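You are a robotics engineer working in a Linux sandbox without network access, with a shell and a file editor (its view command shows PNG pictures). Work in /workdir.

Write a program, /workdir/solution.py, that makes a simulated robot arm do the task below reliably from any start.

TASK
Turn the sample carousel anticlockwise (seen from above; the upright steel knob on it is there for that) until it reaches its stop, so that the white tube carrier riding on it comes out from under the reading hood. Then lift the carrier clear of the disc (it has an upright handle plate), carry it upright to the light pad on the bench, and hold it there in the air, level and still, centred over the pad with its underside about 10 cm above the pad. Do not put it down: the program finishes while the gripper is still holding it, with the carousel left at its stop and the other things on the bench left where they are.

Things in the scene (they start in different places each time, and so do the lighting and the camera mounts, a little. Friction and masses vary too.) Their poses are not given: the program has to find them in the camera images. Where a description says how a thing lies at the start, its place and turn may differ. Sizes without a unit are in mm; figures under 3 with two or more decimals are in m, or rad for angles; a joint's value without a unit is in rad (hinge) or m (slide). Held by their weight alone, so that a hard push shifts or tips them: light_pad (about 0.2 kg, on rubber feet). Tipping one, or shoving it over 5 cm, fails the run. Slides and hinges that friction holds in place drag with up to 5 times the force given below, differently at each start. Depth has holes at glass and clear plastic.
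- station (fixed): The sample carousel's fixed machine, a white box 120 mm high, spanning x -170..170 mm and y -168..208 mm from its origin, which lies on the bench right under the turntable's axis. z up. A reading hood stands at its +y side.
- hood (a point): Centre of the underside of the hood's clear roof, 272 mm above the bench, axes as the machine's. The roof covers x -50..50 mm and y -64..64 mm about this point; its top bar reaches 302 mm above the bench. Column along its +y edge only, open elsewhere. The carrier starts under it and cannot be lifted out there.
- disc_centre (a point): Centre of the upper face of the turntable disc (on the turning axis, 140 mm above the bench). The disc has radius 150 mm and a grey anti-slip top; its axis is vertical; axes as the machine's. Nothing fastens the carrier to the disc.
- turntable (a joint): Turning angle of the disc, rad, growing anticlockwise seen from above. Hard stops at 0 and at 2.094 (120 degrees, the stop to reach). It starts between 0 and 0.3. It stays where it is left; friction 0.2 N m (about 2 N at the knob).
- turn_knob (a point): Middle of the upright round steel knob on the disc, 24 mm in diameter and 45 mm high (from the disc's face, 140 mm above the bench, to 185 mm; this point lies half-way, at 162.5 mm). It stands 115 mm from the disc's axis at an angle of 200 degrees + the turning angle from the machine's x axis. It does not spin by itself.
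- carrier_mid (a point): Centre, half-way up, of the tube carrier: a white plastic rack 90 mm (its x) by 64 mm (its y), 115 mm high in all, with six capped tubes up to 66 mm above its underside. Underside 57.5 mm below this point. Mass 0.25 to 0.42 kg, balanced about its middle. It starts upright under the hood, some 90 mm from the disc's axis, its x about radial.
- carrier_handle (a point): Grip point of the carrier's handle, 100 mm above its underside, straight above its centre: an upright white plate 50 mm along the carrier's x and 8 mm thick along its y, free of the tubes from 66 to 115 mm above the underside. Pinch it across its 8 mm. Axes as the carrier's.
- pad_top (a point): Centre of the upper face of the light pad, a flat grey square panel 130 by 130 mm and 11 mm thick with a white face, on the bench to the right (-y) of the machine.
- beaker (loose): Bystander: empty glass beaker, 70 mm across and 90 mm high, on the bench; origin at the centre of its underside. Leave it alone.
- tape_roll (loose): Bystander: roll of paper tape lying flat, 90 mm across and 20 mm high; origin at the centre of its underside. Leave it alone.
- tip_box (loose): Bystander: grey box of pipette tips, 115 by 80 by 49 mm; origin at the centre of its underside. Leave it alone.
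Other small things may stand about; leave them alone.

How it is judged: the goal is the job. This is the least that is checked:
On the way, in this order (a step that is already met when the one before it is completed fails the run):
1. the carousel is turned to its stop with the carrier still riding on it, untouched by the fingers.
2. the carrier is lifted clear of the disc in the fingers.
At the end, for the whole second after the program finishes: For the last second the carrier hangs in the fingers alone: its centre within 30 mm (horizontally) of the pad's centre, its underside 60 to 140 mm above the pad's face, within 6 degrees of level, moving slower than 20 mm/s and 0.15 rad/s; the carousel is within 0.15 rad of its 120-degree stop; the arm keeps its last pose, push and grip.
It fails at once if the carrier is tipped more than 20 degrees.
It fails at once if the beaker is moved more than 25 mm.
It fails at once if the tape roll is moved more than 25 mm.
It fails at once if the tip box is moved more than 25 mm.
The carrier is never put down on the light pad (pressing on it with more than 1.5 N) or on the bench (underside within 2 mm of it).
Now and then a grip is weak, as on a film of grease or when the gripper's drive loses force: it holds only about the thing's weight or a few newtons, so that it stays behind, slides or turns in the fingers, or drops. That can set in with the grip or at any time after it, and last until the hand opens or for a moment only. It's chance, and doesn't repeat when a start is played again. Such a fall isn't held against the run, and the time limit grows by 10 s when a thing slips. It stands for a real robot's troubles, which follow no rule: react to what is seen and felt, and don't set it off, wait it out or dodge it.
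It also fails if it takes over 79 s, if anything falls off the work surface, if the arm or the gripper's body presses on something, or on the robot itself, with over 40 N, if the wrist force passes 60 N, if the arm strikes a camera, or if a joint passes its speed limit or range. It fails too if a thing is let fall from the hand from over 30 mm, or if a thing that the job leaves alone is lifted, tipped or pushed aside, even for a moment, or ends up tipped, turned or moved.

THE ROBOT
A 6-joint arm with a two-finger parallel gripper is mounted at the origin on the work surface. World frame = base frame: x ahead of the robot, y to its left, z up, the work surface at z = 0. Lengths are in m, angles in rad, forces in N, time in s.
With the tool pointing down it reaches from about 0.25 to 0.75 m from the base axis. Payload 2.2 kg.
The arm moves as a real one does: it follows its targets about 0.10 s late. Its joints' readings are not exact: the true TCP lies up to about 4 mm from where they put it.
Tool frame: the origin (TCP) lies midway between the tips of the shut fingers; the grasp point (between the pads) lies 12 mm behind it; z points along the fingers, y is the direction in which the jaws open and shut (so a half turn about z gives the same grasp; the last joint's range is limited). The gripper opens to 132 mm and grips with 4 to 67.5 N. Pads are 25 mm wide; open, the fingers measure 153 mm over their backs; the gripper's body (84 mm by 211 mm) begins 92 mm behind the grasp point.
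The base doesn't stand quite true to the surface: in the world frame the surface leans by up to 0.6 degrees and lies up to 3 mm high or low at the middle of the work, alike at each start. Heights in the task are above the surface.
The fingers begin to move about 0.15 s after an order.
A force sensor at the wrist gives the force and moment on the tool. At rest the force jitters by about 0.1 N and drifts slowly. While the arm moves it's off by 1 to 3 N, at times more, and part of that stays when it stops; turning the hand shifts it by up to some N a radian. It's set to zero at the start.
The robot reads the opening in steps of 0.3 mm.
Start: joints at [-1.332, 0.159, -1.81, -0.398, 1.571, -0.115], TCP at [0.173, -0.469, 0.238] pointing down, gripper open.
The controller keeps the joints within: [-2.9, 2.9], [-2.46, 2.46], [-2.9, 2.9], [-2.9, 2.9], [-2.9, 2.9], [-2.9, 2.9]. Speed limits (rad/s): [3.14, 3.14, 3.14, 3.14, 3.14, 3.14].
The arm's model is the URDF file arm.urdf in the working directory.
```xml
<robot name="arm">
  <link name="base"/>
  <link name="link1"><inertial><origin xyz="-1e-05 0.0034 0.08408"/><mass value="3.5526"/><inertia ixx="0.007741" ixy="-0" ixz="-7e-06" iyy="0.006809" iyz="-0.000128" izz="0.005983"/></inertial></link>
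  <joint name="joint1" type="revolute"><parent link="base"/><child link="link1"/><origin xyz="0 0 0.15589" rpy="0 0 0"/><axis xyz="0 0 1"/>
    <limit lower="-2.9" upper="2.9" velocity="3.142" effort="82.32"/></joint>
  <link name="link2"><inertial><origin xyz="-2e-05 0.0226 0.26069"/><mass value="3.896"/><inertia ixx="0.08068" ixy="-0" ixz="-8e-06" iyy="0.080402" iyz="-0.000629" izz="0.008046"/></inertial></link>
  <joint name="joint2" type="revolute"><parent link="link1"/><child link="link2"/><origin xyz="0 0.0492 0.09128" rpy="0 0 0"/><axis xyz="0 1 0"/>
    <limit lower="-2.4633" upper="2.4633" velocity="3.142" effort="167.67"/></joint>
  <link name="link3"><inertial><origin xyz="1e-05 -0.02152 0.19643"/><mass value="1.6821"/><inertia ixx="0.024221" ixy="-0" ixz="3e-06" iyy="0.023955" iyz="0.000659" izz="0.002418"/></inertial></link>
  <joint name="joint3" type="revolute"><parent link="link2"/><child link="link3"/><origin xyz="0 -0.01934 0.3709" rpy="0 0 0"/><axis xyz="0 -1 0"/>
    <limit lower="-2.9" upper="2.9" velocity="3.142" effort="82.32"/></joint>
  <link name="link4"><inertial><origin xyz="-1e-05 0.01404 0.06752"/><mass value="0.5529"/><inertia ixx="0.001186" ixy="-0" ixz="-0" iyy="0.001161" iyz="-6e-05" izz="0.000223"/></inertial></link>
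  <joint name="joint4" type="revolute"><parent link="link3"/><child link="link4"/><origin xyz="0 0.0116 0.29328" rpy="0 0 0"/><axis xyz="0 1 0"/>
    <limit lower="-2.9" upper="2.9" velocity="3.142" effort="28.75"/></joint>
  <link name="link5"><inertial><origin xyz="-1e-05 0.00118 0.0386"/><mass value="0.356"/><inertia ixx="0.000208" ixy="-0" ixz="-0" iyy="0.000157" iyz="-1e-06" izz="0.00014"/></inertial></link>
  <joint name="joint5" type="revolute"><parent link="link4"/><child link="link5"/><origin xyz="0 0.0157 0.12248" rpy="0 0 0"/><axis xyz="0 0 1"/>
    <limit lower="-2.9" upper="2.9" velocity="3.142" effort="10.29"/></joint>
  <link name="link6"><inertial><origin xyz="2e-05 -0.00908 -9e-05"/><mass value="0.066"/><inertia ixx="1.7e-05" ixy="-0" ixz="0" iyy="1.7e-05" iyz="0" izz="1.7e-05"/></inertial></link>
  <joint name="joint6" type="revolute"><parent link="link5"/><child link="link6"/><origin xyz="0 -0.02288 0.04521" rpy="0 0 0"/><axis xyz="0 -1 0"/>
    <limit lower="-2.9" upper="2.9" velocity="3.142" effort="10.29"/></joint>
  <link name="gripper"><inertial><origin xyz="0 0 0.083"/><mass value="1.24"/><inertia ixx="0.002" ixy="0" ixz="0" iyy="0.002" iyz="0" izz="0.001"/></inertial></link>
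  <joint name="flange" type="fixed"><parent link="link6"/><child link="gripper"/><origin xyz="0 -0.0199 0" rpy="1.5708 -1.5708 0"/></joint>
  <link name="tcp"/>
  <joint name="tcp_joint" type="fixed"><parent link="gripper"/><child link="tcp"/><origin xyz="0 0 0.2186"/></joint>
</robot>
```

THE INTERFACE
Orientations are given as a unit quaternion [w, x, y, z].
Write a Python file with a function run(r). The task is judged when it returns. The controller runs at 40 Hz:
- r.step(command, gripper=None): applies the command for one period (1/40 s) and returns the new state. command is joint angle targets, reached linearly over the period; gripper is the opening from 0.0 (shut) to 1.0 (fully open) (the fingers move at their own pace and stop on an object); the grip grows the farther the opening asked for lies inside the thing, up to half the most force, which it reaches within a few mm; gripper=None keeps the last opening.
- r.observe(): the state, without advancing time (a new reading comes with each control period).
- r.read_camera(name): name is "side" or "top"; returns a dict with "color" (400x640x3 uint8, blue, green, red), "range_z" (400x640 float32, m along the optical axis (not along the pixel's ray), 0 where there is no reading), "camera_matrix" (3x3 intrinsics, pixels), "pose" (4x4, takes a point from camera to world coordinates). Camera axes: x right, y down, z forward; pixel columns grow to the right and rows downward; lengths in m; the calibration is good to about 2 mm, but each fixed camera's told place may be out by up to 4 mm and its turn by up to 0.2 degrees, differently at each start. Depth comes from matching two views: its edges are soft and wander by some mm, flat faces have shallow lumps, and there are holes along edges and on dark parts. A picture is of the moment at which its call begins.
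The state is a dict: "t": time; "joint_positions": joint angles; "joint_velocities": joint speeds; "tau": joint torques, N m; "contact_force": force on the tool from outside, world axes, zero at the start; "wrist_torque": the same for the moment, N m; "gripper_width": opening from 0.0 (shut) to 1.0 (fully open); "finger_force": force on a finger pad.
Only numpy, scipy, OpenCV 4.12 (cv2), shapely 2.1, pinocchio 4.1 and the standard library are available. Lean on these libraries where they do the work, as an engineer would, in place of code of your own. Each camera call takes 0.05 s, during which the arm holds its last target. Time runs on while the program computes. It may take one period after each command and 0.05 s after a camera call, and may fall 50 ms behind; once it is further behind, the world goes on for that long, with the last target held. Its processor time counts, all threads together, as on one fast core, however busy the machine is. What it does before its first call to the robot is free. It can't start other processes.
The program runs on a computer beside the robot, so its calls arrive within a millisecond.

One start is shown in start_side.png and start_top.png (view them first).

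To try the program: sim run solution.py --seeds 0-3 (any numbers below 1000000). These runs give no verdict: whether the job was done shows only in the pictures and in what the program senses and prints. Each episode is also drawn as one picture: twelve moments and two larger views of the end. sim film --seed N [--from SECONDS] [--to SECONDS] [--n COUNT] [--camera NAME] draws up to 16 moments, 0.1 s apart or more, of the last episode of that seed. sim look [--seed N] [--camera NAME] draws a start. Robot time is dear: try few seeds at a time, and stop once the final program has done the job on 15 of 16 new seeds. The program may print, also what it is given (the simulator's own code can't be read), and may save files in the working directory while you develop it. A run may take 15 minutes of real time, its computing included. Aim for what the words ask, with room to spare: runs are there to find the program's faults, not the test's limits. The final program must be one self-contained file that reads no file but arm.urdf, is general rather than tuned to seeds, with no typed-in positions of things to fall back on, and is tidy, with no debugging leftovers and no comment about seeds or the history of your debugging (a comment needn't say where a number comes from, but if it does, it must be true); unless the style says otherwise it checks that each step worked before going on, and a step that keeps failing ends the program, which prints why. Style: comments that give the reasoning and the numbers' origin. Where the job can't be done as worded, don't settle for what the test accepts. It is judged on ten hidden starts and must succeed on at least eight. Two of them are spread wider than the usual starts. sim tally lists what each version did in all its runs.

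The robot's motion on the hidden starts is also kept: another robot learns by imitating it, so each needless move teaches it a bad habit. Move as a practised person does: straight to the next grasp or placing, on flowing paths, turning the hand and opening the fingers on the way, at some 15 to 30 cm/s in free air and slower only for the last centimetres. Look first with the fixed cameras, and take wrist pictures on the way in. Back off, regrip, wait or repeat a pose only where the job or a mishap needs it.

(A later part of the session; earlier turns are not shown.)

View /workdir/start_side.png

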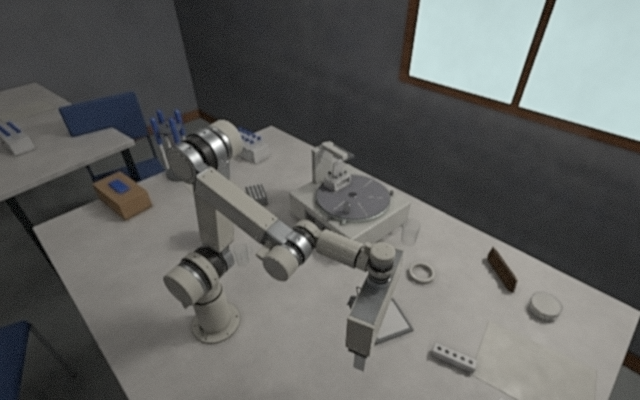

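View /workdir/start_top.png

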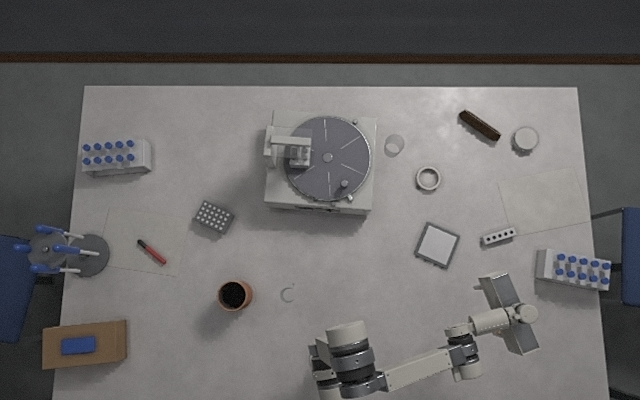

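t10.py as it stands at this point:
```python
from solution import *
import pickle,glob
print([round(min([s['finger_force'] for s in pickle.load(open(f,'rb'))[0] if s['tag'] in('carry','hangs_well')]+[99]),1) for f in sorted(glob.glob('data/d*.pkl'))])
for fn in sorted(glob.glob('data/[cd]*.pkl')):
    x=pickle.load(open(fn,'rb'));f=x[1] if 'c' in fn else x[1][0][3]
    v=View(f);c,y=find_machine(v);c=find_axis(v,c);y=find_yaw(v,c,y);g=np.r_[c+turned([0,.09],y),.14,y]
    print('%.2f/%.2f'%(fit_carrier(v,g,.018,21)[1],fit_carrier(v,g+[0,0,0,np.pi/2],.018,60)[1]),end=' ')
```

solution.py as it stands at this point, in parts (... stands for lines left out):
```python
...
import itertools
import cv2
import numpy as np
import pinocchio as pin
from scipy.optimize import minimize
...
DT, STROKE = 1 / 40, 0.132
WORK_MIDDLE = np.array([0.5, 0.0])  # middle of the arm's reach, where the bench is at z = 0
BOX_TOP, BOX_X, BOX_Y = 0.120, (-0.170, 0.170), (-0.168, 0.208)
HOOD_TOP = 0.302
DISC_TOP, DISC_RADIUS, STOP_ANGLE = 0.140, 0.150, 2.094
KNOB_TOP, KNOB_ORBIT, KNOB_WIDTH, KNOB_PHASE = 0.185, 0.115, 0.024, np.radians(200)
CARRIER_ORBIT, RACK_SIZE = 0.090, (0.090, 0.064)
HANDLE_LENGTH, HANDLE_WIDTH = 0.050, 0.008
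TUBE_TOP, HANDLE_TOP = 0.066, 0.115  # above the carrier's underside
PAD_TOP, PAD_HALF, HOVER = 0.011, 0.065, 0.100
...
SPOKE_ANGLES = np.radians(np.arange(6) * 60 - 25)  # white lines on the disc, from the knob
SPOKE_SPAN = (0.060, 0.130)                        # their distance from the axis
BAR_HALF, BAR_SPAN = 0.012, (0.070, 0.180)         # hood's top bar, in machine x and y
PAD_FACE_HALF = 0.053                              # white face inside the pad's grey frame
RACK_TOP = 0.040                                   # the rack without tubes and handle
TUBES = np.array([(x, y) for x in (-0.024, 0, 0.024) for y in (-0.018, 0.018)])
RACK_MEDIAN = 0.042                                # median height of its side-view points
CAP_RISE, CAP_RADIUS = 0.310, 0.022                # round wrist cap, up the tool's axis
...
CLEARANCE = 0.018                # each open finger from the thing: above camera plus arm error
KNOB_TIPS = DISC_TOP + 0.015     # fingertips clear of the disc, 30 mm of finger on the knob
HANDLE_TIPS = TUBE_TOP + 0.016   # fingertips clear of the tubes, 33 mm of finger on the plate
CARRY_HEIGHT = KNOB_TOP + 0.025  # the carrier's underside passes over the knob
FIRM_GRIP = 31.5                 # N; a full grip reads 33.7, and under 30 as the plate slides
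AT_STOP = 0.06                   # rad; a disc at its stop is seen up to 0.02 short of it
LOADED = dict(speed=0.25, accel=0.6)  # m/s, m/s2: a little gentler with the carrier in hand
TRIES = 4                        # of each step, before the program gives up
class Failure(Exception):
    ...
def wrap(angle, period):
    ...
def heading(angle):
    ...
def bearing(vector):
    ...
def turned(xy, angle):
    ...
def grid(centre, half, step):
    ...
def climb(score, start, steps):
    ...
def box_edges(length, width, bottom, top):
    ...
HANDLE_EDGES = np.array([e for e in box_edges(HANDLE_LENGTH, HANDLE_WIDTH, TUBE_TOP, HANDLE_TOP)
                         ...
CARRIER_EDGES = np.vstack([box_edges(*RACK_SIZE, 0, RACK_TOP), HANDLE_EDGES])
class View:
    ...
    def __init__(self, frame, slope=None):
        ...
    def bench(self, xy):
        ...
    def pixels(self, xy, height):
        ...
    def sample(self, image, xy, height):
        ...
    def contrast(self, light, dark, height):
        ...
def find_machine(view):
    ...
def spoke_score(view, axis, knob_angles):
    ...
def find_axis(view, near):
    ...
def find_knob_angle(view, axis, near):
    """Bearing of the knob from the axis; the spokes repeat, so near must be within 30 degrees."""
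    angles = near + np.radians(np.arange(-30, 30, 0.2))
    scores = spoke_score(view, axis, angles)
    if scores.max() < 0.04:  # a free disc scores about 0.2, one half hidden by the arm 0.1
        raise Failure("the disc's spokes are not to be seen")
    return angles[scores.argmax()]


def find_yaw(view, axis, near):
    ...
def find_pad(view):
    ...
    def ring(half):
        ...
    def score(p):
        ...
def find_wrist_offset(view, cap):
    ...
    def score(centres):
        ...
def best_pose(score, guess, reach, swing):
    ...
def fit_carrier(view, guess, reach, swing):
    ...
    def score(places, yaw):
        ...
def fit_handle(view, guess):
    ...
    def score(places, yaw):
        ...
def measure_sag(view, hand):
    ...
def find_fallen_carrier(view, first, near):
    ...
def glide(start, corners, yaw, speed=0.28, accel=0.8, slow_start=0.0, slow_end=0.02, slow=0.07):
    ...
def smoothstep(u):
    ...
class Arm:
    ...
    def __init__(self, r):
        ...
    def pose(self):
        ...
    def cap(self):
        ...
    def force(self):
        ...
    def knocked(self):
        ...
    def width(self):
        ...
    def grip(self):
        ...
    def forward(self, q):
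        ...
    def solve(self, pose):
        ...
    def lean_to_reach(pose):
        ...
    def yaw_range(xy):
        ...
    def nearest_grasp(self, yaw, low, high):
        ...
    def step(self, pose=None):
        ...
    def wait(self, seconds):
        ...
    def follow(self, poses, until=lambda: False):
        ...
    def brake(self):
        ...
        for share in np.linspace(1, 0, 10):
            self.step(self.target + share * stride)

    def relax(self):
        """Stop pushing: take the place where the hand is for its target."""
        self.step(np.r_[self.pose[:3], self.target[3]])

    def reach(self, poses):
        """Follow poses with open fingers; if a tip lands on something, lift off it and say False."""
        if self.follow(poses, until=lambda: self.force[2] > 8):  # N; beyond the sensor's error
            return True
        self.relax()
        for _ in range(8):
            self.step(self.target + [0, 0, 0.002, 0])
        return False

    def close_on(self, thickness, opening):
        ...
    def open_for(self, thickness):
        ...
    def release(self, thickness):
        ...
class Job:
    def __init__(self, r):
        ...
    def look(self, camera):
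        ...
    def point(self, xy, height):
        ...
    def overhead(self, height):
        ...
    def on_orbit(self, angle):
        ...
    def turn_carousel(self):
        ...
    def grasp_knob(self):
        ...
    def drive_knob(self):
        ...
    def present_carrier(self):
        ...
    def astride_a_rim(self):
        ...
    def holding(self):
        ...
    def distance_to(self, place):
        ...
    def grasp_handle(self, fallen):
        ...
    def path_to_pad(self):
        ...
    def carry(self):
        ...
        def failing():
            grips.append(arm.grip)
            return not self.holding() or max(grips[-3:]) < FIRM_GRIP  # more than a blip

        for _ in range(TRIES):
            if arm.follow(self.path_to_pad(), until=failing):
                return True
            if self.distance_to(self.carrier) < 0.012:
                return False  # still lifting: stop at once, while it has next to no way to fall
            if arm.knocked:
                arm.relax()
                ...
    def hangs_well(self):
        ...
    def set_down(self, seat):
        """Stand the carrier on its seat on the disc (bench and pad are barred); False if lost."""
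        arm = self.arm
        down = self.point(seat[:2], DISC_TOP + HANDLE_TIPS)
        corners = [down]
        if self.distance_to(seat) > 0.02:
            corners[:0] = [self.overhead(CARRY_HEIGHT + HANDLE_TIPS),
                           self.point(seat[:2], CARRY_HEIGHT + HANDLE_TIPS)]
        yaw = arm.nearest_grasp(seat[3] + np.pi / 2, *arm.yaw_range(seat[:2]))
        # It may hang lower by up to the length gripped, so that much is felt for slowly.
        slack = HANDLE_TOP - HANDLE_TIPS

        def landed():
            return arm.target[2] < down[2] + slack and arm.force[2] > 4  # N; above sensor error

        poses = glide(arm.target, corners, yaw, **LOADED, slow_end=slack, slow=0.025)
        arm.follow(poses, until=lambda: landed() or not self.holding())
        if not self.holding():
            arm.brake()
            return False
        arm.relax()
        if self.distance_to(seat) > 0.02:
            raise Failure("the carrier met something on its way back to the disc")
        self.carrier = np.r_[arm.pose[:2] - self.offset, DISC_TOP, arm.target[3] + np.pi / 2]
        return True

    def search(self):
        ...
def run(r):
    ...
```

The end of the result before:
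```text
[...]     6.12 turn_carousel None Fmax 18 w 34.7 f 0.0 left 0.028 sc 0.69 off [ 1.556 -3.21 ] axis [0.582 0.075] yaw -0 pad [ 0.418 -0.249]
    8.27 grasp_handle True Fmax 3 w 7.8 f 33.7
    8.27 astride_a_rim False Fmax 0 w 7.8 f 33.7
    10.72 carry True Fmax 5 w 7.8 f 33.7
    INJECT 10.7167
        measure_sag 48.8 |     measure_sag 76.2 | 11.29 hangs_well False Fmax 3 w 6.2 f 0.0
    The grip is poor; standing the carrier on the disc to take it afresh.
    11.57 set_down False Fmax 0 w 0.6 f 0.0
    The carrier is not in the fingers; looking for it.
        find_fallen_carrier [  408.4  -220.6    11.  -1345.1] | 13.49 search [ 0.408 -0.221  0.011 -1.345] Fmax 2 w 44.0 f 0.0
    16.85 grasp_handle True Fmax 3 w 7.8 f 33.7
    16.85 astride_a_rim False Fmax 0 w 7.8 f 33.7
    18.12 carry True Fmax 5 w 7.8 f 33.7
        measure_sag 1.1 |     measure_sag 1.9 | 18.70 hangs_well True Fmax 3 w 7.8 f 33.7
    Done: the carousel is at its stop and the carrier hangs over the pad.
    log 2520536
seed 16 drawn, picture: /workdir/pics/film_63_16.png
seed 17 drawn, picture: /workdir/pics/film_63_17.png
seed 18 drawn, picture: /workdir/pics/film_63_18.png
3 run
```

```bash
cd /workdir; python3 - <<'E'
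s=open('solution.py').read()
def rep(a,b):
    global s
    assert s.count(a)==1,(a,s.count(a));s=s.replace(a,b)
rep('''        self.relax()
        for _ in range(8):
            self.step(self.target + [0, 0, 0.002, 0])
        return False
''','''        self.back_off()
        return False
''')
rep('''    def reach(self''','''    def back_off(self):
        """Break off a descent and rise 16 mm, more than the lagging arm overshoots."""
        self.relax()
        for _ in range(8):
            self.step(self.target + [0, 0, 0.002, 0])

    def reach(self''')
rep('''            if self.distance_to(self.carrier) < 0.012:
                return False  # still lifting: stop at once, while it has next to no way to fall
            if arm.knocked:
''','''            # If still lifting, stop at once, while the carrier has next to no way to fall.
            if arm.knocked or self.distance_to(self.carrier) < 0.012:
''')
rep('''        if not self.holding():
            arm.brake()
            return False
        arm.relax()
        if self.distance_to(seat) > 0.02:
''','''        arrived = self.distance_to(seat) < 0.02
        if not self.holding():
            if arrived:
                arm.back_off()  # or the shut fingers would come down on the plate
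            else:
                arm.brake()
            return False
        arm.relax()
        if not arrived:
''')
open('solution.py','w').write(s)
E
sed -i "s/'holding',/'holding','astride_a_rim',/" devtail.py
(cat solution.py devtail.py; echo "KEYS='''"; cat keys.txt; echo "'''"; cat inj.py) > devinj.py; sim run devinj.py --seeds 16 | cut -c1-150;sim run devinj.py --seeds 21 | cut -c1-150; awk 'length>100' solution.py; sed -n '1,55p;/^# -* the job/,$p' solution.py
```

```text
seed 16: ran (15.16 s, 0.23 s of it while the program computed)
  peaks (forces smoothed over 0.04 s; joint_speed as a share of its limit): {'wrist_N': 17.42, 'joint_speed': 0.46}
  printed:
    3.66 grasp_knob True Fmax 9 w 23.3 f 7.0
    6.08 drive_knob 5.7764691605696346 Fmax 19 w 23.3 f 10.4
    6.31 turn_carousel None Fmax 19 w 34.7 f 0.0 left 0.011 sc 0.46 off [3.332 2.224] axis [ 0.648 -0.017] yaw 8 pad [ 0.422 -0.266]
    8.43 grasp_handle True Fmax 3 w 7.8 f 33.7
    INJECT 8.8833
    9.13 carry False Fmax 6 w 11.5 f 0.0
    The grip is poor; standing the carrier on the disc to take it afresh.
    9.66 set_down False Fmax 6 w 0.6 f 0.0
    The carrier stayed behind; taking it again.
    11.01 grasp_handle True Fmax 5 w 7.8 f 33.7
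    13.28 carry True Fmax 6 w 7.8 f 33.7
        measure_sag -1.1 |     measure_sag -0.8 | 13.86 hangs_well True Fmax 4 w 7.8 f 33.7
    Done: the carousel is at its stop and the carrier hangs over the pad.
    log 2443336
seed 16 drawn, picture: /workdir/pics/film_64_16.png
1 run
seed 21: ran (14.32 s, 0.27 s of it while the program computed)
  peaks (forces smoothed over 0.04 s; joint_speed as a share of its limit): {'wrist_N': 18.6, 'joint_speed': 0.51}
  printed:
    4.07 grasp_knob True Fmax 3 w 23.3 f 7.1
    6.32 drive_knob 5.359588887991005 Fmax 15 w 23.3 f 9.5
    6.54 turn_carousel None Fmax 19 w 34.7 f 0.0 left 0.002 sc 0.69 off [-3.437 -6.727] axis [0.643 0.094] yaw -15 pad [ 0.536 -0.233]
    8.67 grasp_handle True Fmax 3 w 7.8 f 33.7
    INJECT 8.6667
    8.97 carry False Fmax 6 w 7.8 f 3.1
    The grip is poor; standing the carrier on the disc to take it afresh.
    9.14 set_down True Fmax 5 w 7.8 f 2.9
    9.87 grasp_handle True Fmax 4 w 7.8 f 33.8
    12.44 carry True Fmax 5 w 7.8 f 33.7
        measure_sag 2.4 |     measure_sag 2.9 | 13.02 hangs_well True Fmax 4 w 7.8 f 33.7
    Done: the carousel is at its stop and the carrier hangs over the pad.
    log 2638751
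seed 21 drawn, picture: /workdir/pics/film_65_21.png
1 run
        """Follow poses with open fingers; if a tip lands on something, lift off it and say False."""
"""Turn the carousel to its stop, lift the tube carrier and hold it over the light pad.

Depth is blurred and lumpy, so it only says roughly where things are; the exact
places come from fitting known shapes to the colour picture.  Places are kept as
the top camera sees them.  The arm's readings disagree with that camera by up to
a centimetre, so the difference is measured on the wrist, on the way to the knob.

A hand pose is (x, y, z, yaw): tool pointing down, jaws moving along yaw.
A carrier pose is (x, y, height of its underside, yaw of its handle plate).
"""
import itertools

import cv2
import numpy as np
import pinocchio as pin
from scipy.optimize import minimize

cv2.setNumThreads(1)  # processor time counts for all threads together

# From the task description (m, rad, s); heights are above the bench.
DT, STROKE = 1 / 40, 0.132
WORK_MIDDLE = np.array([0.5, 0.0])  # middle of the arm's reach, where the bench is at z = 0
BOX_TOP, BOX_X, BOX_Y = 0.120, (-0.170, 0.170), (-0.168, 0.208)
HOOD_TOP = 0.302
DISC_TOP, DISC_RADIUS, STOP_ANGLE = 0.140, 0.150, 2.094
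KNOB_TOP, KNOB_ORBIT, KNOB_WIDTH, KNOB_PHASE = 0.185, 0.115, 0.024, np.radians(200)
CARRIER_ORBIT, RACK_SIZE = 0.090, (0.090, 0.064)
HANDLE_LENGTH, HANDLE_WIDTH = 0.050, 0.008
TUBE_TOP, HANDLE_TOP = 0.066, 0.115  # above the carrier's underside
PAD_TOP, PAD_HALF, HOVER = 0.011, 0.065, 0.100

# Measured in the camera pictures.
SPOKE_ANGLES = np.radians(np.arange(6) * 60 - 25)  # white lines on the disc, from the knob
SPOKE_SPAN = (0.060, 0.130)                        # their distance from the axis
BAR_HALF, BAR_SPAN = 0.012, (0.070, 0.180)         # hood's top bar, in machine x and y
PAD_FACE_HALF = 0.053                              # white face inside the pad's grey frame
RACK_TOP = 0.040                                   # the rack without tubes and handle
TUBES = np.array([(x, y) for x in (-0.024, 0, 0.024) for y in (-0.018, 0.018)])
RACK_MEDIAN = 0.042                                # median height of its side-view points
CAP_RISE, CAP_RADIUS = 0.310, 0.022                # round wrist cap, up the tool's axis

# Choices.
CLEARANCE = 0.018                # each open finger from the thing: above camera plus arm error
KNOB_TIPS = DISC_TOP + 0.015     # fingertips clear of the disc, 30 mm of finger on the knob
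HANDLE_TIPS = TUBE_TOP + 0.016   # fingertips clear of the tubes, 33 mm of finger on the plate
CARRY_HEIGHT = KNOB_TOP + 0.025  # the carrier's underside passes over the knob
FIRM_GRIP = 31.5                 # N; a full grip reads 33.7, and under 30 as the plate slides
AT_STOP = 0.06                   # rad; a disc at its stop is seen up to 0.02 short of it
LOADED = dict(speed=0.25, accel=0.6)  # m/s, m/s2: a little gentler with the carrier in hand
TRIES = 4                        # of each step, before the program gives up


class Failure(Exception):
    """A step could not be done; the message says why."""

# ---------------------------------------------------------------- the job

class Job:
    def __init__(self, r):
        """Find everything in one top picture, while the arm is still out of the way."""
        self.r, self.arm = r, Arm(r)
        self.first = view = View(r.read_camera("top"))
        axis, yaw = find_machine(view)
        self.axis = find_axis(view, axis)
        yaw = find_yaw(view, self.axis, yaw)
        self.stop = yaw + KNOB_PHASE + STOP_ANGLE
        self.knob = find_knob_angle(view, self.axis, yaw + KNOB_PHASE + 0.15)  # starts in 0..0.3
        self.pad = find_pad(view)
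        # The task calls the handle radial, but the pictures show it along the rim.  Both
        # are tried; radial must win clearly, since the hood's edges mimic it.
        under_hood = np.r_[self.axis + turned([0, CARRIER_ORBIT], yaw), DISC_TOP]
        along, radial = (fit_carrier(view, np.r_[under_hood, yaw + turn], 0.02, 30)
                         for turn in (0, np.pi / 2))
        self.carrier, self.carrier_score = radial if radial[1] > along[1] + 0.08 else along
        if self.carrier_score < 0.25:  # half hidden by the hood's bar it scores about 0.5
            raise Failure("the carrier is not to be seen under the hood")
        self.offset = np.zeros(2)

    def look(self, camera):
        return View(self.r.read_camera(camera), self.first.slope)

    def point(self, xy, height):
        """The arm's coordinates for a place seen by the top camera."""
        return np.r_[xy + self.offset, self.first.bench(xy) + height]

    def overhead(self, height):
        """The point straight above the hand, at that height or the hand's own if higher."""
        xy = self.arm.target[:2]
        return np.r_[xy, max(self.arm.target[2], self.first.bench(xy) + height)]

    def on_orbit(self, angle):
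        return self.axis + KNOB_ORBIT * heading(angle)

    def turn_carousel(self):
        for _ in range(TRIES):
            reached = self.drive_knob() if self.grasp_knob() else self.knob
            self.arm.open_for(KNOB_WIDTH)
            self.arm.step()
            view = self.look("top")  # taken while the fingers are getting under way
            turn = find_knob_angle(view, self.axis, reached) - self.knob
            self.knob += turn
            self.carrier = np.r_[self.axis + turned(self.carrier[:2] - self.axis, turn),
                                 DISC_TOP, self.carrier[3] + turn]
            # Out in the open the carrier is seen better, unless the arm now hides it.
            pose, score = fit_carrier(view, self.carrier, 0.01, 9)
            if score > self.carrier_score:
                self.carrier, self.carrier_score = pose, score
            self.arm.release(KNOB_WIDTH)
            if self.stop - self.knob < AT_STOP:
                return
            print("The carousel is short of its stop; taking the knob again.")
        raise Failure("the carousel does not reach its stop")

    def grasp_knob(self):
        """Take the knob with the jaws along its path, so that a pad, not friction, drives it."""
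        arm, knob = self.arm, self.on_orbit(self.knob)
        sweep = self.stop + 0.15 - self.knob
        yaw = arm.nearest_grasp(self.knob + np.pi / 2, arm.yaw_range(knob)[0],
                                arm.yaw_range(self.on_orbit(self.stop))[1] - sweep)
        corners = [self.point(knob, KNOB_TOP + 0.045), self.point(knob, KNOB_TIPS)]
        if arm.target[2] < KNOB_TOP + 0.02:
            corners.insert(0, self.overhead(KNOB_TOP + 0.045))
        poses = glide(arm.target, corners, yaw, slow_end=0.03)
        last = np.flatnonzero(poses[:, 2] > poses[-1, 2] + 0.03)[-1]
        arm.open_for(KNOB_WIDTH)
        if not arm.follow(poses[:last]):
            arm.relax()
            raise Failure("the hand met something on its way to the knob")

        # Level with the knob's top, see where the wrist really is and ease the difference in.
        offset = find_wrist_offset(self.look("top"), arm.cap)
        poses = poses[last:]
        poses[:, :2] += np.outer(smoothstep(np.linspace(0, 1, len(poses))), offset - self.offset)
        self.offset = offset
        if not arm.reach(poses):
            return False
        # A light grip lets the knob settle in the pads instead of straining the disc's bearing.
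        return arm.close_on(KNOB_WIDTH, KNOB_WIDTH - 0.001)

    def drive_knob(self):
        """Lead the knob round until the stop is felt; returns the bearing the hand got to."""
        arm = self.arm
        angle, rate, yaw = self.knob, 0.0, arm.target[3]
        give, drags = np.zeros(3), []
        while angle < self.stop + 0.15 and abs(arm.width - KNOB_WIDTH) < 0.008:
            force = arm.force
            drag = -force[:2] @ heading(angle + np.pi / 2)
            to_go = max(self.stop - 0.03 - angle, 0)
            if to_go > 0 or len(drags) < 8:
                drags.append(drag)
            elif drag > np.median(drags[-30:]) + 4:  # clearly more than the disc's own friction
                break
            if np.linalg.norm(force) > 35:  # jammed; the wrist may take 60 N
                break
            # Yield outward and upward to forces beyond the sensor's 3 N error.
            for way in (np.r_[heading(angle), 0], np.array([0, 0, 1])):
                push = force @ way
                give += way * (push - np.clip(push, -3, 3)) * 0.0005 * DT
            give = give.clip(-0.006, 0.006)
            # 1.4 rad/s is 16 cm/s at the knob; it eases to 1.5 cm/s to meet the stop.
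            # The carrier feels 0.03 g at most, far too little to shift or tip it.
            rate = min(rate + 3 * DT, 1.4, np.sqrt(0.13 ** 2 + 2 * 2.5 * to_go))
            angle += rate * DT
            arm.step(np.r_[self.point(self.on_orbit(angle), KNOB_TIPS) + give,
                           yaw + angle - self.knob])
        return angle

    def present_carrier(self):
        """Bring the carrier over the pad, taking it afresh whenever the grip fails.

        No camera shows its tilt in the hand to a few degrees.  So after any slip
        it is gripped again where it stands flat, which makes it level.
        """
        seat, fallen = self.carrier, False
        for attempt in range(TRIES):
            grasped = self.grasp_handle(fallen)
            self.arm.may_lean = False  # it would tilt the carrier
            if grasped and not self.astride_a_rim() and self.carry() and self.hangs_well():
                return
            if attempt == TRIES - 1:
                raise Failure("the carrier does not stay firmly in the fingers")
            if grasped and self.holding():
                print("The grip is poor; standing the carrier on the disc to take it afresh.")
                if self.set_down(seat):
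                    fallen = False
                    continue
            if grasped and self.distance_to(self.carrier) < 0.012:
                print("The carrier stayed behind; taking it again.")
            else:
                print("The carrier is not in the fingers; looking for it.")
                self.carrier, fallen = self.search(), True

    def astride_a_rim(self):
        """Whether the fallen carrier may stand aslant, one edge up on the disc or the pad."""
        if self.carrier[2] >= BOX_TOP:
            return np.linalg.norm(self.carrier[:2] - self.axis) > DISC_RADIUS - 0.01
        # 0.14 m is corner to corner; with its middle over the pad it stands flat on that.
        return PAD_HALF - 0.01 < np.linalg.norm(self.carrier[:2] - self.pad) < 0.14

    def holding(self):
        return self.arm.width > HANDLE_WIDTH / 2

    def distance_to(self, place):
        return np.linalg.norm(self.arm.pose[:2] - self.offset - place[:2])

    def grasp_handle(self, fallen):
        """Come down astride the handle plate and pinch it at full force."""
        arm, xy, floor = self.arm, self.carrier[:2], self.carrier[2]
        corners = [self.point(xy, floor + HANDLE_TIPS)]
        if self.distance_to(xy) > 0.05:
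            # An arch: off the knob, and above the plate while still 75 mm short of it.
            over = self.point(xy, max(floor + HANDLE_TOP + 0.03, CARRY_HEIGHT))
            short = over + [*(0.075 * heading(bearing(arm.target[:3] - over))), 0]
            corners[:0] = [self.overhead(CARRY_HEIGHT), short, over]
        else:
            arm.release(HANDLE_WIDTH)
        yaw = arm.nearest_grasp(self.carrier[3] + np.pi / 2, *arm.yaw_range(xy))
        # After a fall its pose is less sure, so the fingers feel their way past the plate.
        approach = dict(slow_end=0.045, slow=0.04) if fallen else {}
        for poses in np.array_split(glide(arm.target, corners, yaw, **approach), 2):
            if not arm.reach(poses):
                return False
            arm.open_for(HANDLE_WIDTH)  # narrower, so not before the knob is left behind
        return arm.close_on(HANDLE_WIDTH, 0.0)

    def path_to_pad(self):
        """Hand poses that lift the carrier, take it across and lower it to its place."""
        arm, distance = self.arm, self.distance_to(self.pad)
        level = CARRY_HEIGHT
        if self.carrier[2] < BOX_TOP or distance < 0.12:  # off the machine a flat arch will do
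            level = PAD_TOP + HOVER + min(distance / 2, 0.05)
        up = self.overhead(level + HANDLE_TIPS)
        goal = self.point(self.pad, PAD_TOP + HOVER + HANDLE_TIPS)
        # Beyond 0.34 m from the axis the carrier is past the box's corners and may slope down.
        slope = np.clip(np.linalg.norm(self.pad - self.axis) - 0.34, 0, distance / 5)
        crest = np.r_[goal[:2] + slope * heading(bearing(up - goal)), up[2]]
        # Any heading will do over the pad, so the hand turns only if its last joint must.
        yaw = np.clip(arm.target[3], *arm.yaw_range(self.pad) + [0.15, -0.15])
        return glide(arm.target, [up, crest, goal], yaw, **LOADED, slow_start=0.008, slow_end=0.0)

    def carry(self):
        """Take the carrier to its place over the pad; False if the grip fails on the way."""
        arm = self.arm
        grips = [arm.grip]

        def failing():
            grips.append(arm.grip)
            return not self.holding() or max(grips[-3:]) < FIRM_GRIP  # more than a blip

        for _ in range(TRIES):
            if arm.follow(self.path_to_pad(), until=failing):
                return True
            # If still lifting, stop at once, while the carrier has next to no way to fall.
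            if arm.knocked or self.distance_to(self.carrier) < 0.012:
                arm.relax()
                return False
            arm.brake()
            if not (self.holding() and arm.grip > FIRM_GRIP):
                return False
            print("The carrier slid for a moment and holds again; going on.")
        return False

    def hangs_well(self):
        """Check that the carrier hangs still, where it was gripped, and the disc is at its stop."""
        arm = self.arm
        arm.wait(0.25)  # the arm follows 0.1 s late, then settles
        earlier = measure_sag(self.look("side"), arm.pose)
        if self.stop - find_knob_angle(self.look("top"), self.axis, self.stop) > 2 * AT_STOP:
            raise Failure("the carousel has come off its stop")
        arm.wait(0.15)  # a carrier that slides is lower in the second picture
        sag = measure_sag(self.look("side"), arm.pose)
        arm.step()
        # Both limits are about twice the most that a sound grip shows.
        return sag < 0.012 and sag - earlier < 0.004 and self.holding() and arm.grip > FIRM_GRIP

    def set_down(self, seat):
        """Stand the carrier on its seat on the disc (bench and pad are barred); False if lost."""
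        arm = self.arm
        down = self.point(seat[:2], DISC_TOP + HANDLE_TIPS)
        corners = [down]
        if self.distance_to(seat) > 0.02:
            corners[:0] = [self.overhead(CARRY_HEIGHT + HANDLE_TIPS),
                           self.point(seat[:2], CARRY_HEIGHT + HANDLE_TIPS)]
        yaw = arm.nearest_grasp(seat[3] + np.pi / 2, *arm.yaw_range(seat[:2]))
        # It may hang lower by up to the length gripped, so that much is felt for slowly.
        slack = HANDLE_TOP - HANDLE_TIPS

        def landed():
            return arm.target[2] < down[2] + slack and arm.force[2] > 4  # N; above sensor error

        poses = glide(arm.target, corners, yaw, **LOADED, slow_end=slack, slow=0.025)
        arm.follow(poses, until=lambda: landed() or not self.holding())
        arrived = self.distance_to(seat) < 0.02
        if not self.holding():
            if arrived:
                arm.back_off()  # or the shut fingers would come down on the plate
            else:
                arm.brake()
            return False
        arm.relax()
        if not arrived:
            raise Failure("the carrier met something on its way back to the disc")
        self.carrier = np.r_[arm.pose[:2] - self.offset, DISC_TOP, arm.target[3] + np.pi / 2]
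        return True

    def search(self):
        """Swing the arm aside, where it hides nothing from the top camera, and find the carrier."""
        arm = self.arm
        near = arm.pose[:2] - self.offset
        arm.release(HANDLE_WIDTH)
        swing = -0.55  # rad about the base: a quarter of a metre, away from the hood
        high = HOOD_TOP + 0.01
        up = np.r_[arm.target[:2], min(arm.target[2] + 0.08, high)]  # off the plate, if astride it
        aside = np.r_[np.linalg.norm(WORK_MIDDLE) * heading(bearing(up) + swing), high]
        if not arm.follow(glide(arm.target, [up, aside], arm.target[3] + swing, slow_end=0.0)):
            raise Failure("the hand met something while moving aside")
        return find_fallen_carrier(self.look("top"), self.first, near)


def run(r):
    try:
        job = Job(r)
        job.turn_carousel()
        job.present_carrier()
        print("Done: the carousel is at its stop and the carrier hangs over the pad.")
    except Failure as failure:
        print(f"Stopped: {failure}.")
```

```bash
cd /workdir; python3 - <<'E'
s=open('solution.py').read()
def rep(a,b):
    global s
    assert s.count(a)==1,(a,s.count(a));s=s.replace(a,b)
rep("seen up to 0.02 short","seen up to 0.03 short")
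rep("where the bench is at z = 0","where the bench is near z = 0")
rep("if a tip lands on something, lift off it and say False.","if a tip lands on something, back off: False.")
rep('''So after any slip
        it is gripped again where it stands flat, which makes it level.''','''So after more than
        a slight slip it is gripped again where it stands flat, which makes it level.''')
rep("(-0.018, 0.018)])\n","(-0.018, 0.018)])  # their caps\n")
open('solution.py','w').write(s)
E
cat > t14.py <<'E'
from solution import *
import solution as S,pickle,glob
cl=S.climb;last=[0]
def c2(*a):
    o=cl(*a);last[0]=o[1];return o
S.climb=c2
class R:
    def observe(s): return L[0]
for fn in sorted(glob.glob('data/d*.pkl')):
    L,P=pickle.load(open(fn,'rb'));v=View(P[0][3]);c,y0=find_machine(v);c=find_axis(v,c);y=find_yaw(v,c,y0);st=y+KNOB_PHASE+STOP_ANGLE
    find_pad(v);ps=last[0];A=Arm(R());A.state=min(L,key=lambda s:abs(s['pose']-P[1][1]).sum());find_wrist_offset(View(P[1][3],v.slope),A.cap);cs=last[0]
    w=View([p for p in P if p[0]=='turn_carousel'][-1][3],v.slope);an=np.radians(np.arange(-30,30,.2));s=spoke_score(w,c,st+an)
    D=[x['pose'][:2] for x in L if x['tag']=='drive_knob'];T=[x['pose'][:2] for x in L if x['tag']=='turn_carousel' and x['finger_force']>1]
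    print(fn[6:13],'pad %.2f cap %.2f spoke %.2f other %.2f left %.3f dyaw %.3f'%(ps,cs,s.max(),s[abs(an-an[s.argmax()])>.06].max(),-an[s.argmax()],y-y0),'moved after stop felt %.1f mm'%(1e3*np.linalg.norm(T[-1]-D[-1])))
E
python3 t14.py
```

```text
2303175 pad 0.92 cap 0.77 spoke 0.12 other 0.01 left 0.000 dyaw -0.003 moved after stop felt 0.0 mm
2336369 pad 0.94 cap 0.88 spoke 0.11 other 0.01 left 0.017 dyaw 0.007 moved after stop felt 0.0 mm
2378311 pad 0.93 cap 0.68 spoke 0.10 other 0.02 left 0.007 dyaw 0.021 moved after stop felt 0.1 mm
2382742 pad 0.87 cap 0.80 spoke 0.13 other 0.01 left -0.014 dyaw -0.010 moved after stop felt 0.1 mm
2399976 pad 0.97 cap 0.92 spoke 0.14 other 0.01 left -0.007 dyaw 0.007 moved after stop felt 0.1 mm
2410529 pad 0.88 cap 0.87 spoke 0.09 other 0.02 left 0.017 dyaw 0.031 moved after stop felt 0.1 mm
2419227 pad 0.95 cap 0.89 spoke 0.10 other 0.02 left 0.010 dyaw 0.038 moved after stop felt 0.0 mm
2426685 pad 0.94 cap 0.88 spoke 0.18 other 0.02 left 0.014 dyaw 0.014 moved after stop felt 0.7 mm
2443336 pad 0.88 cap 0.82 spoke 0.13 other 0.01 left 0.014 dyaw 0.010 moved after stop felt 0.1 mm
2520536 pad 0.90 cap 0.88 spoke 0.16 other 0.02 left 0.028 dyaw 0.003 moved after stop felt 0.1 mm
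2526090 pad 0.88 cap 0.85 spoke 0.17 other 0.01 left -0.003 dyaw -0.003 moved after stop felt 0.1 mm
2549246 pad 0.86 cap 0.85 spoke 0.10 other 0.01 left 0.007 dyaw 0.021 moved after stop felt 0.1 mm
2549783 pad 0.85 cap 0.80 spoke 0.11 other 0.01 left 0.003 dyaw 0.007 moved after stop felt 0.0 mm
2559293 pad 0.83 cap 0.85 spoke 0.14 other 0.01 left 0.000 dyaw 0.007 moved after stop felt 0.0 mm
2609250 pad 0.88 cap 0.74 spoke 0.11 other 0.01 left 0.003 dyaw 0.000 moved after stop felt 0.0 mm
2634111 pad 0.91 cap 0.67 spoke 0.13 other 0.01 left 0.010 dyaw -0.003 moved after stop felt 1.0 mm
2638751 pad 0.90 cap 0.62 spoke 0.10 other 0.01 left 0.003 dyaw -0.007 moved after stop felt 0.1 mm
2639627 pad 0.90 cap 0.83 spoke 0.11 other 0.01 left 0.017 dyaw 0.021 moved after stop felt 0.0 mm
2642749 pad 0.86 cap 0.84 spoke 0.15 other 0.01 left 0.010 dyaw 0.000 moved after stop felt 0.0 mm
2645367 pad 0.86 cap 0.84 spoke 0.10 other 0.01 left 0.003 dyaw 0.017 moved after stop felt 0.1 mm
2662679 pad 0.90 cap 0.82 spoke 0.09 other 0.01 left 0.007 dyaw -0.007 moved after stop felt 0.1 mm
2686002 pad 0.87 cap 0.89 spoke 0.15 other 0.01 left 0.021 dyaw 0.017 moved after stop felt 0.0 mm
2699726 pad 0.85 cap 0.81 spoke 0.07 other 0.01 left 0.021 dyaw 0.021 moved after stop felt 0.4 mm
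2711340 pad 0.91 cap 0.87 spoke 0.15 other 0.01 left 0.010 dyaw 0.010 moved after stop felt 0.1 mm
```

```bash
cd /workdir; sed -i 's/scores.max() < 0.04:/scores.max() < 0.03:/' solution.py; sim run solution.py --seeds 100-107 | sed 's/(forces.*limit)//' | tee f1.txt | grep -v drawn;  sim run solution.py --seeds 108-115 | sed 's/(forces.*limit)//' | tee f2.txt | grep -v drawn
python3 - <<'E'
import cv2,numpy as np,re
fs=re.findall(r'picture: (\S+)',open('/workdir/f1.txt').read()+open('/workdir/f2.txt').read())
ims=[cv2.imread(f) for f in fs];ims=[np.hstack([i[760:1080,140:520],i[780:1100,780:1100]]) for i in ims]
for n,k in(('y',0),('z',8)): cv2.imwrite(f'/workdir/pics/{n}.png',np.vstack([np.hstack(ims[i:i+2]) for i in range(k,k+8,2)]))
E
```

View /workdir/pics/y.png

View /workdir/pics/z.png

```text
seed 100: ran (12.8 s, 0.28 s of it while the program computed)
  peaks : {'wrist_N': 22.55, 'joint_speed': 0.52}
  printed:
    Done: the carousel is at its stop and the carrier hangs over the pad.
seed 101: ran (13.08 s, 0.26 s of it while the program computed)
  peaks : {'wrist_N': 17.28, 'joint_speed': 0.45}
  printed:
    Done: the carousel is at its stop and the carrier hangs over the pad.
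seed 102: ran (12.97 s, 0.29 s of it while the program computed)
  peaks : {'wrist_N': 16.53, 'joint_speed': 0.46}
  printed:
    Done: the carousel is at its stop and the carrier hangs over the pad.
seed 103: ran (12.84 s, 0.29 s of it while the program computed)
  peaks : {'wrist_N': 16.27, 'joint_speed': 0.43}
  printed:
    Done: the carousel is at its stop and the carrier hangs over the pad.
seed 104: ran (14.05 s, 0.28 s of it while the program computed)
  peaks : {'wrist_N': 14.45, 'joint_speed': 0.53}
  printed:
    Done: the carousel is at its stop and the carrier hangs over the pad.
seed 105: ran (13.12 s, 0.23 s of it while the program computed)
  peaks : {'wrist_N': 16.57, 'joint_speed': 0.49}
  printed:
    Done: the carousel is at its stop and the carrier hangs over the pad.
seed 106: ran (13.54 s, 0.22 s of it while the program computed)
  peaks : {'wrist_N': 20.26, 'joint_speed': 0.5}
  printed:
    Done: the carousel is at its stop and the carrier hangs over the pad.
seed 107: ran (12.19 s, 0.24 s of it while the program computed)
  peaks : {'wrist_N': 15.08, 'joint_speed': 0.52}
  printed:
    Done: the carousel is at its stop and the carrier hangs over the pad.
8 run
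seed 108: ran (13.74 s, 0.24 s of it while the program computed)
  peaks : {'wrist_N': 20.32, 'joint_speed': 0.51}
  printed:
    Done: the carousel is at its stop and the carrier hangs over the pad.
seed 109: ran (12.98 s, 0.26 s of it while the program computed)
  peaks : {'wrist_N': 21.73, 'joint_speed': 0.52}
  printed:
    Done: the carousel is at its stop and the carrier hangs over the pad.
seed 110: ran (12.88 s, 0.26 s of it while the program computed)
  peaks : {'wrist_N': 20.41, 'joint_speed': 0.55}
  printed:
    Done: the carousel is at its stop and the carrier hangs over the pad.
seed 111: ran (12.85 s, 0.23 s of it while the program computed)
  peaks : {'wrist_N': 16.85, 'joint_speed': 0.5}
  printed:
    Done: the carousel is at its stop and the carrier hangs over the pad.
seed 112: ran (13.45 s, 0.28 s of it while the program computed)
  peaks : {'wrist_N': 19.01, 'joint_speed': 0.53}
  printed:
    Done: the carousel is at its stop and the carrier hangs over the pad.
seed 113: ran (14.22 s, 0.22 s of it while the program computed)
  peaks : {'wrist_N': 17.02, 'joint_speed': 0.5}
  printed:
    The grip is poor; standing the carrier on the disc to take it afresh.
    Done: the carousel is at its stop and the carrier hangs over the pad.
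seed 114: ran (13.68 s, 0.26 s of it while the program computed)
  peaks : {'wrist_N': 15.73, 'joint_speed': 0.49}
  printed:
    Done: the carousel is at its stop and the carrier hangs over the pad.
seed 115: ran (12.92 s, 0.23 s of it while the program computed)
  peaks : {'wrist_N': 16.2, 'joint_speed': 0.48}
  printed:
    Done: the carousel is at its stop and the carrier hangs over the pad.
8 run
```

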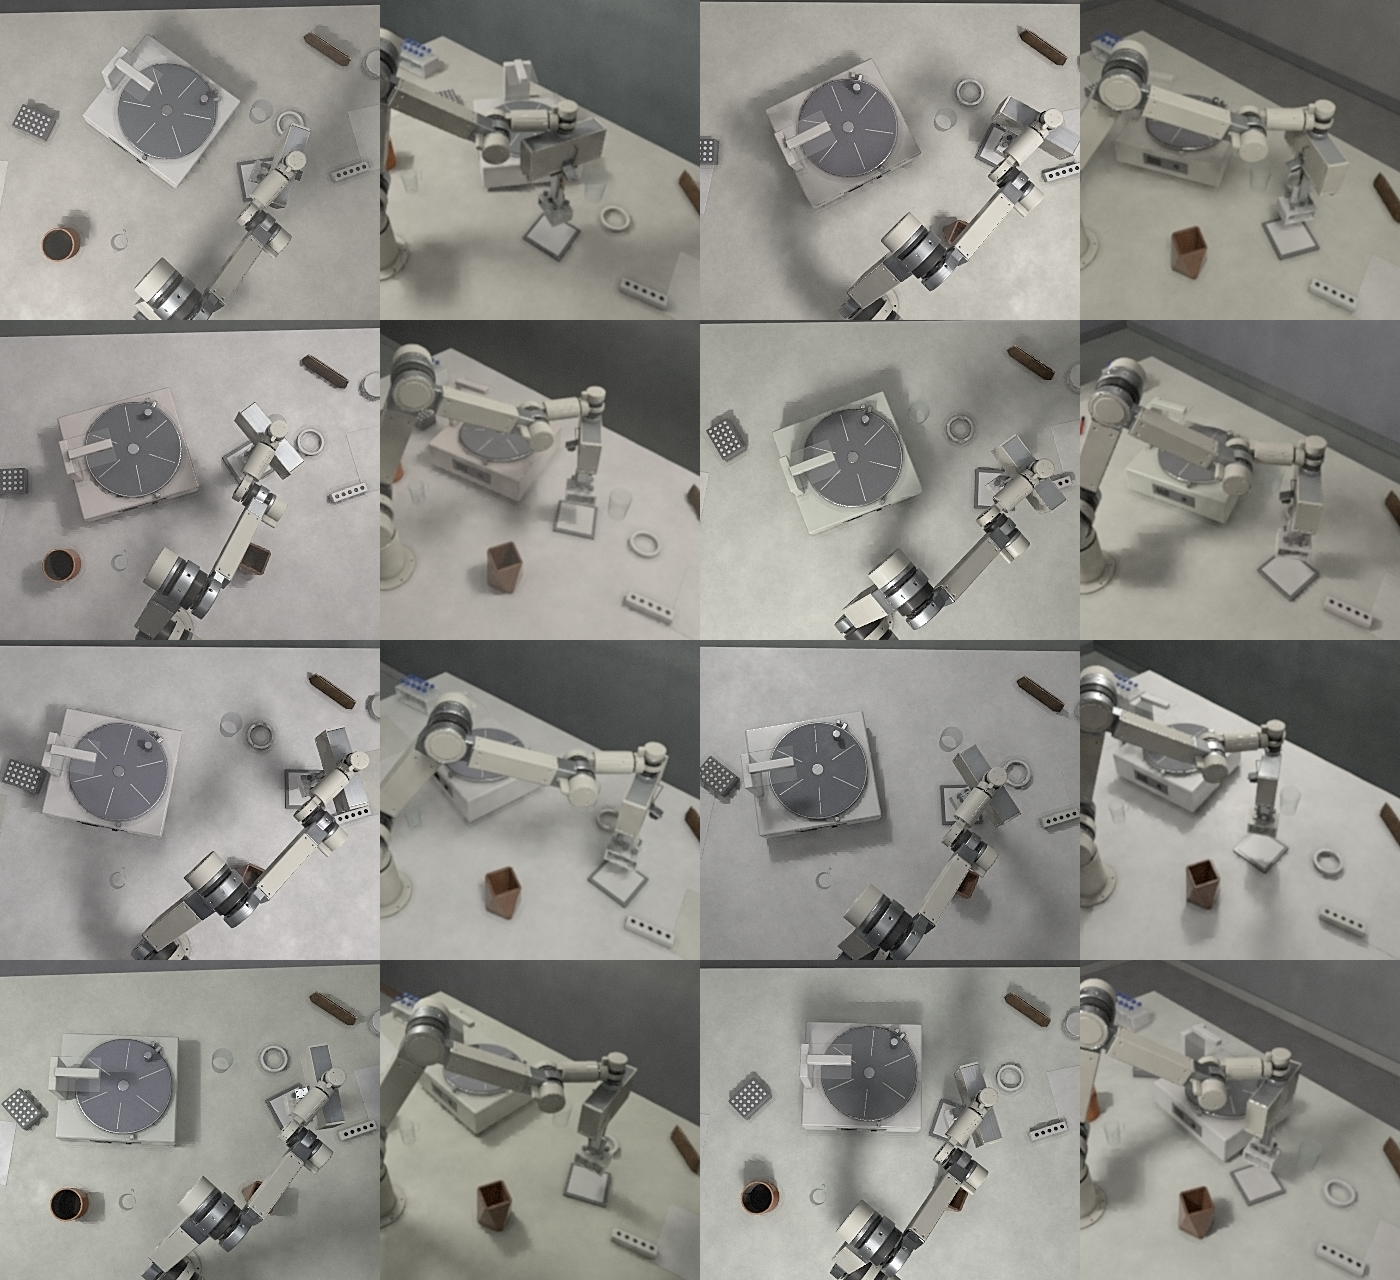

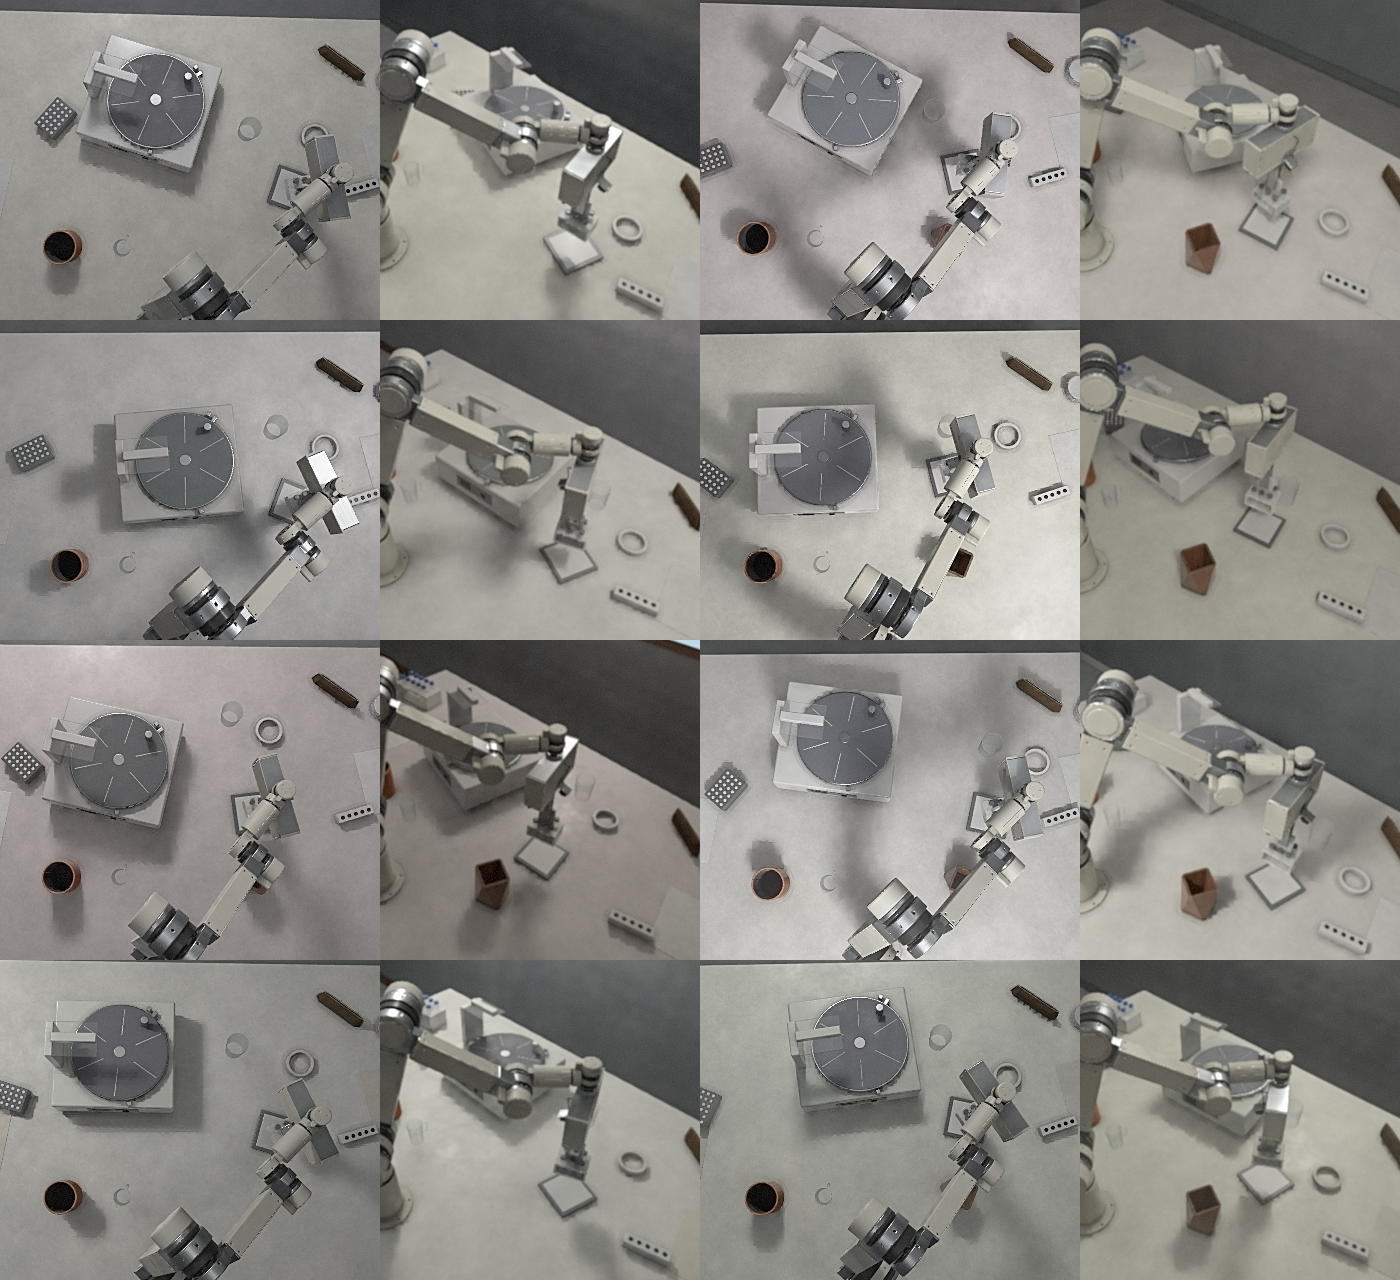

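```bash
cd /workdir; mkdir -p scratch; mv c1.py cap.py dev*.py e1.py inj.py m1.py p1.py show.py soltmp.py t[0-9]*.py v*.py *.txt data falls scratch/; rm -rf __pycache__; ls; sim tally | cut -c1-220 | tail -30
```

```text
arm.urdf
pics
scratch
solution.py
start_side.png
start_top.png
version 1, cap.py: 8 runs, on seeds 0-7; peak wrist force 0 N, highest fall 0 mm, largest shift of a thing to be left alone 0 mm
version 2, e1.py: 2 runs, on seeds 0-1; peak wrist force 35 N, highest fall 0 mm, largest shift of a thing to be left alone 0 mm
version 3, dev.py: 6 runs, on seeds 2-7; peak wrist force 27 N, highest fall 0 mm, largest shift of a thing to be left alone 0 mm
version 4, dev.py: 8 runs, on seeds 8-15; peak wrist force 26 N, highest fall 0 mm, largest shift of a thing to be left alone 0 mm
version 5, cap.py: 24 runs, on seeds 16-39; peak wrist force 0 N, highest fall 0 mm, largest shift of a thing to be left alone 0 mm
version 6, dev.py: 3 runs, on seeds 14,24,36; peak wrist force 16 N, highest fall 0 mm, largest shift of a thing to be left alone 0 mm
version 7, dev.py: 1 runs, on seeds 14; peak wrist force 15 N, highest fall 0 mm, largest shift of a thing to be left alone 0 mm
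version 8, devinj.py: 8 runs, on seeds 16-23; peak wrist force 55 N, highest fall 170 mm, largest shift of a thing to be left alone 6 mm
version 9, devinj.py: 3 runs, on seeds 16-18; peak wrist force 38 N, highest fall 178 mm, largest shift of a thing to be left alone 0 mm
version 10, devinj.py: 2 runs, on seeds 16,21; peak wrist force 19 N, highest fall 32 mm, largest shift of a thing to be left alone 0 mm
version 11, solution.py as it stands: 16 runs, on seeds 100-115; peak wrist force 23 N, highest fall 0 mm, largest shift of a thing to be left alone 0 mm
```

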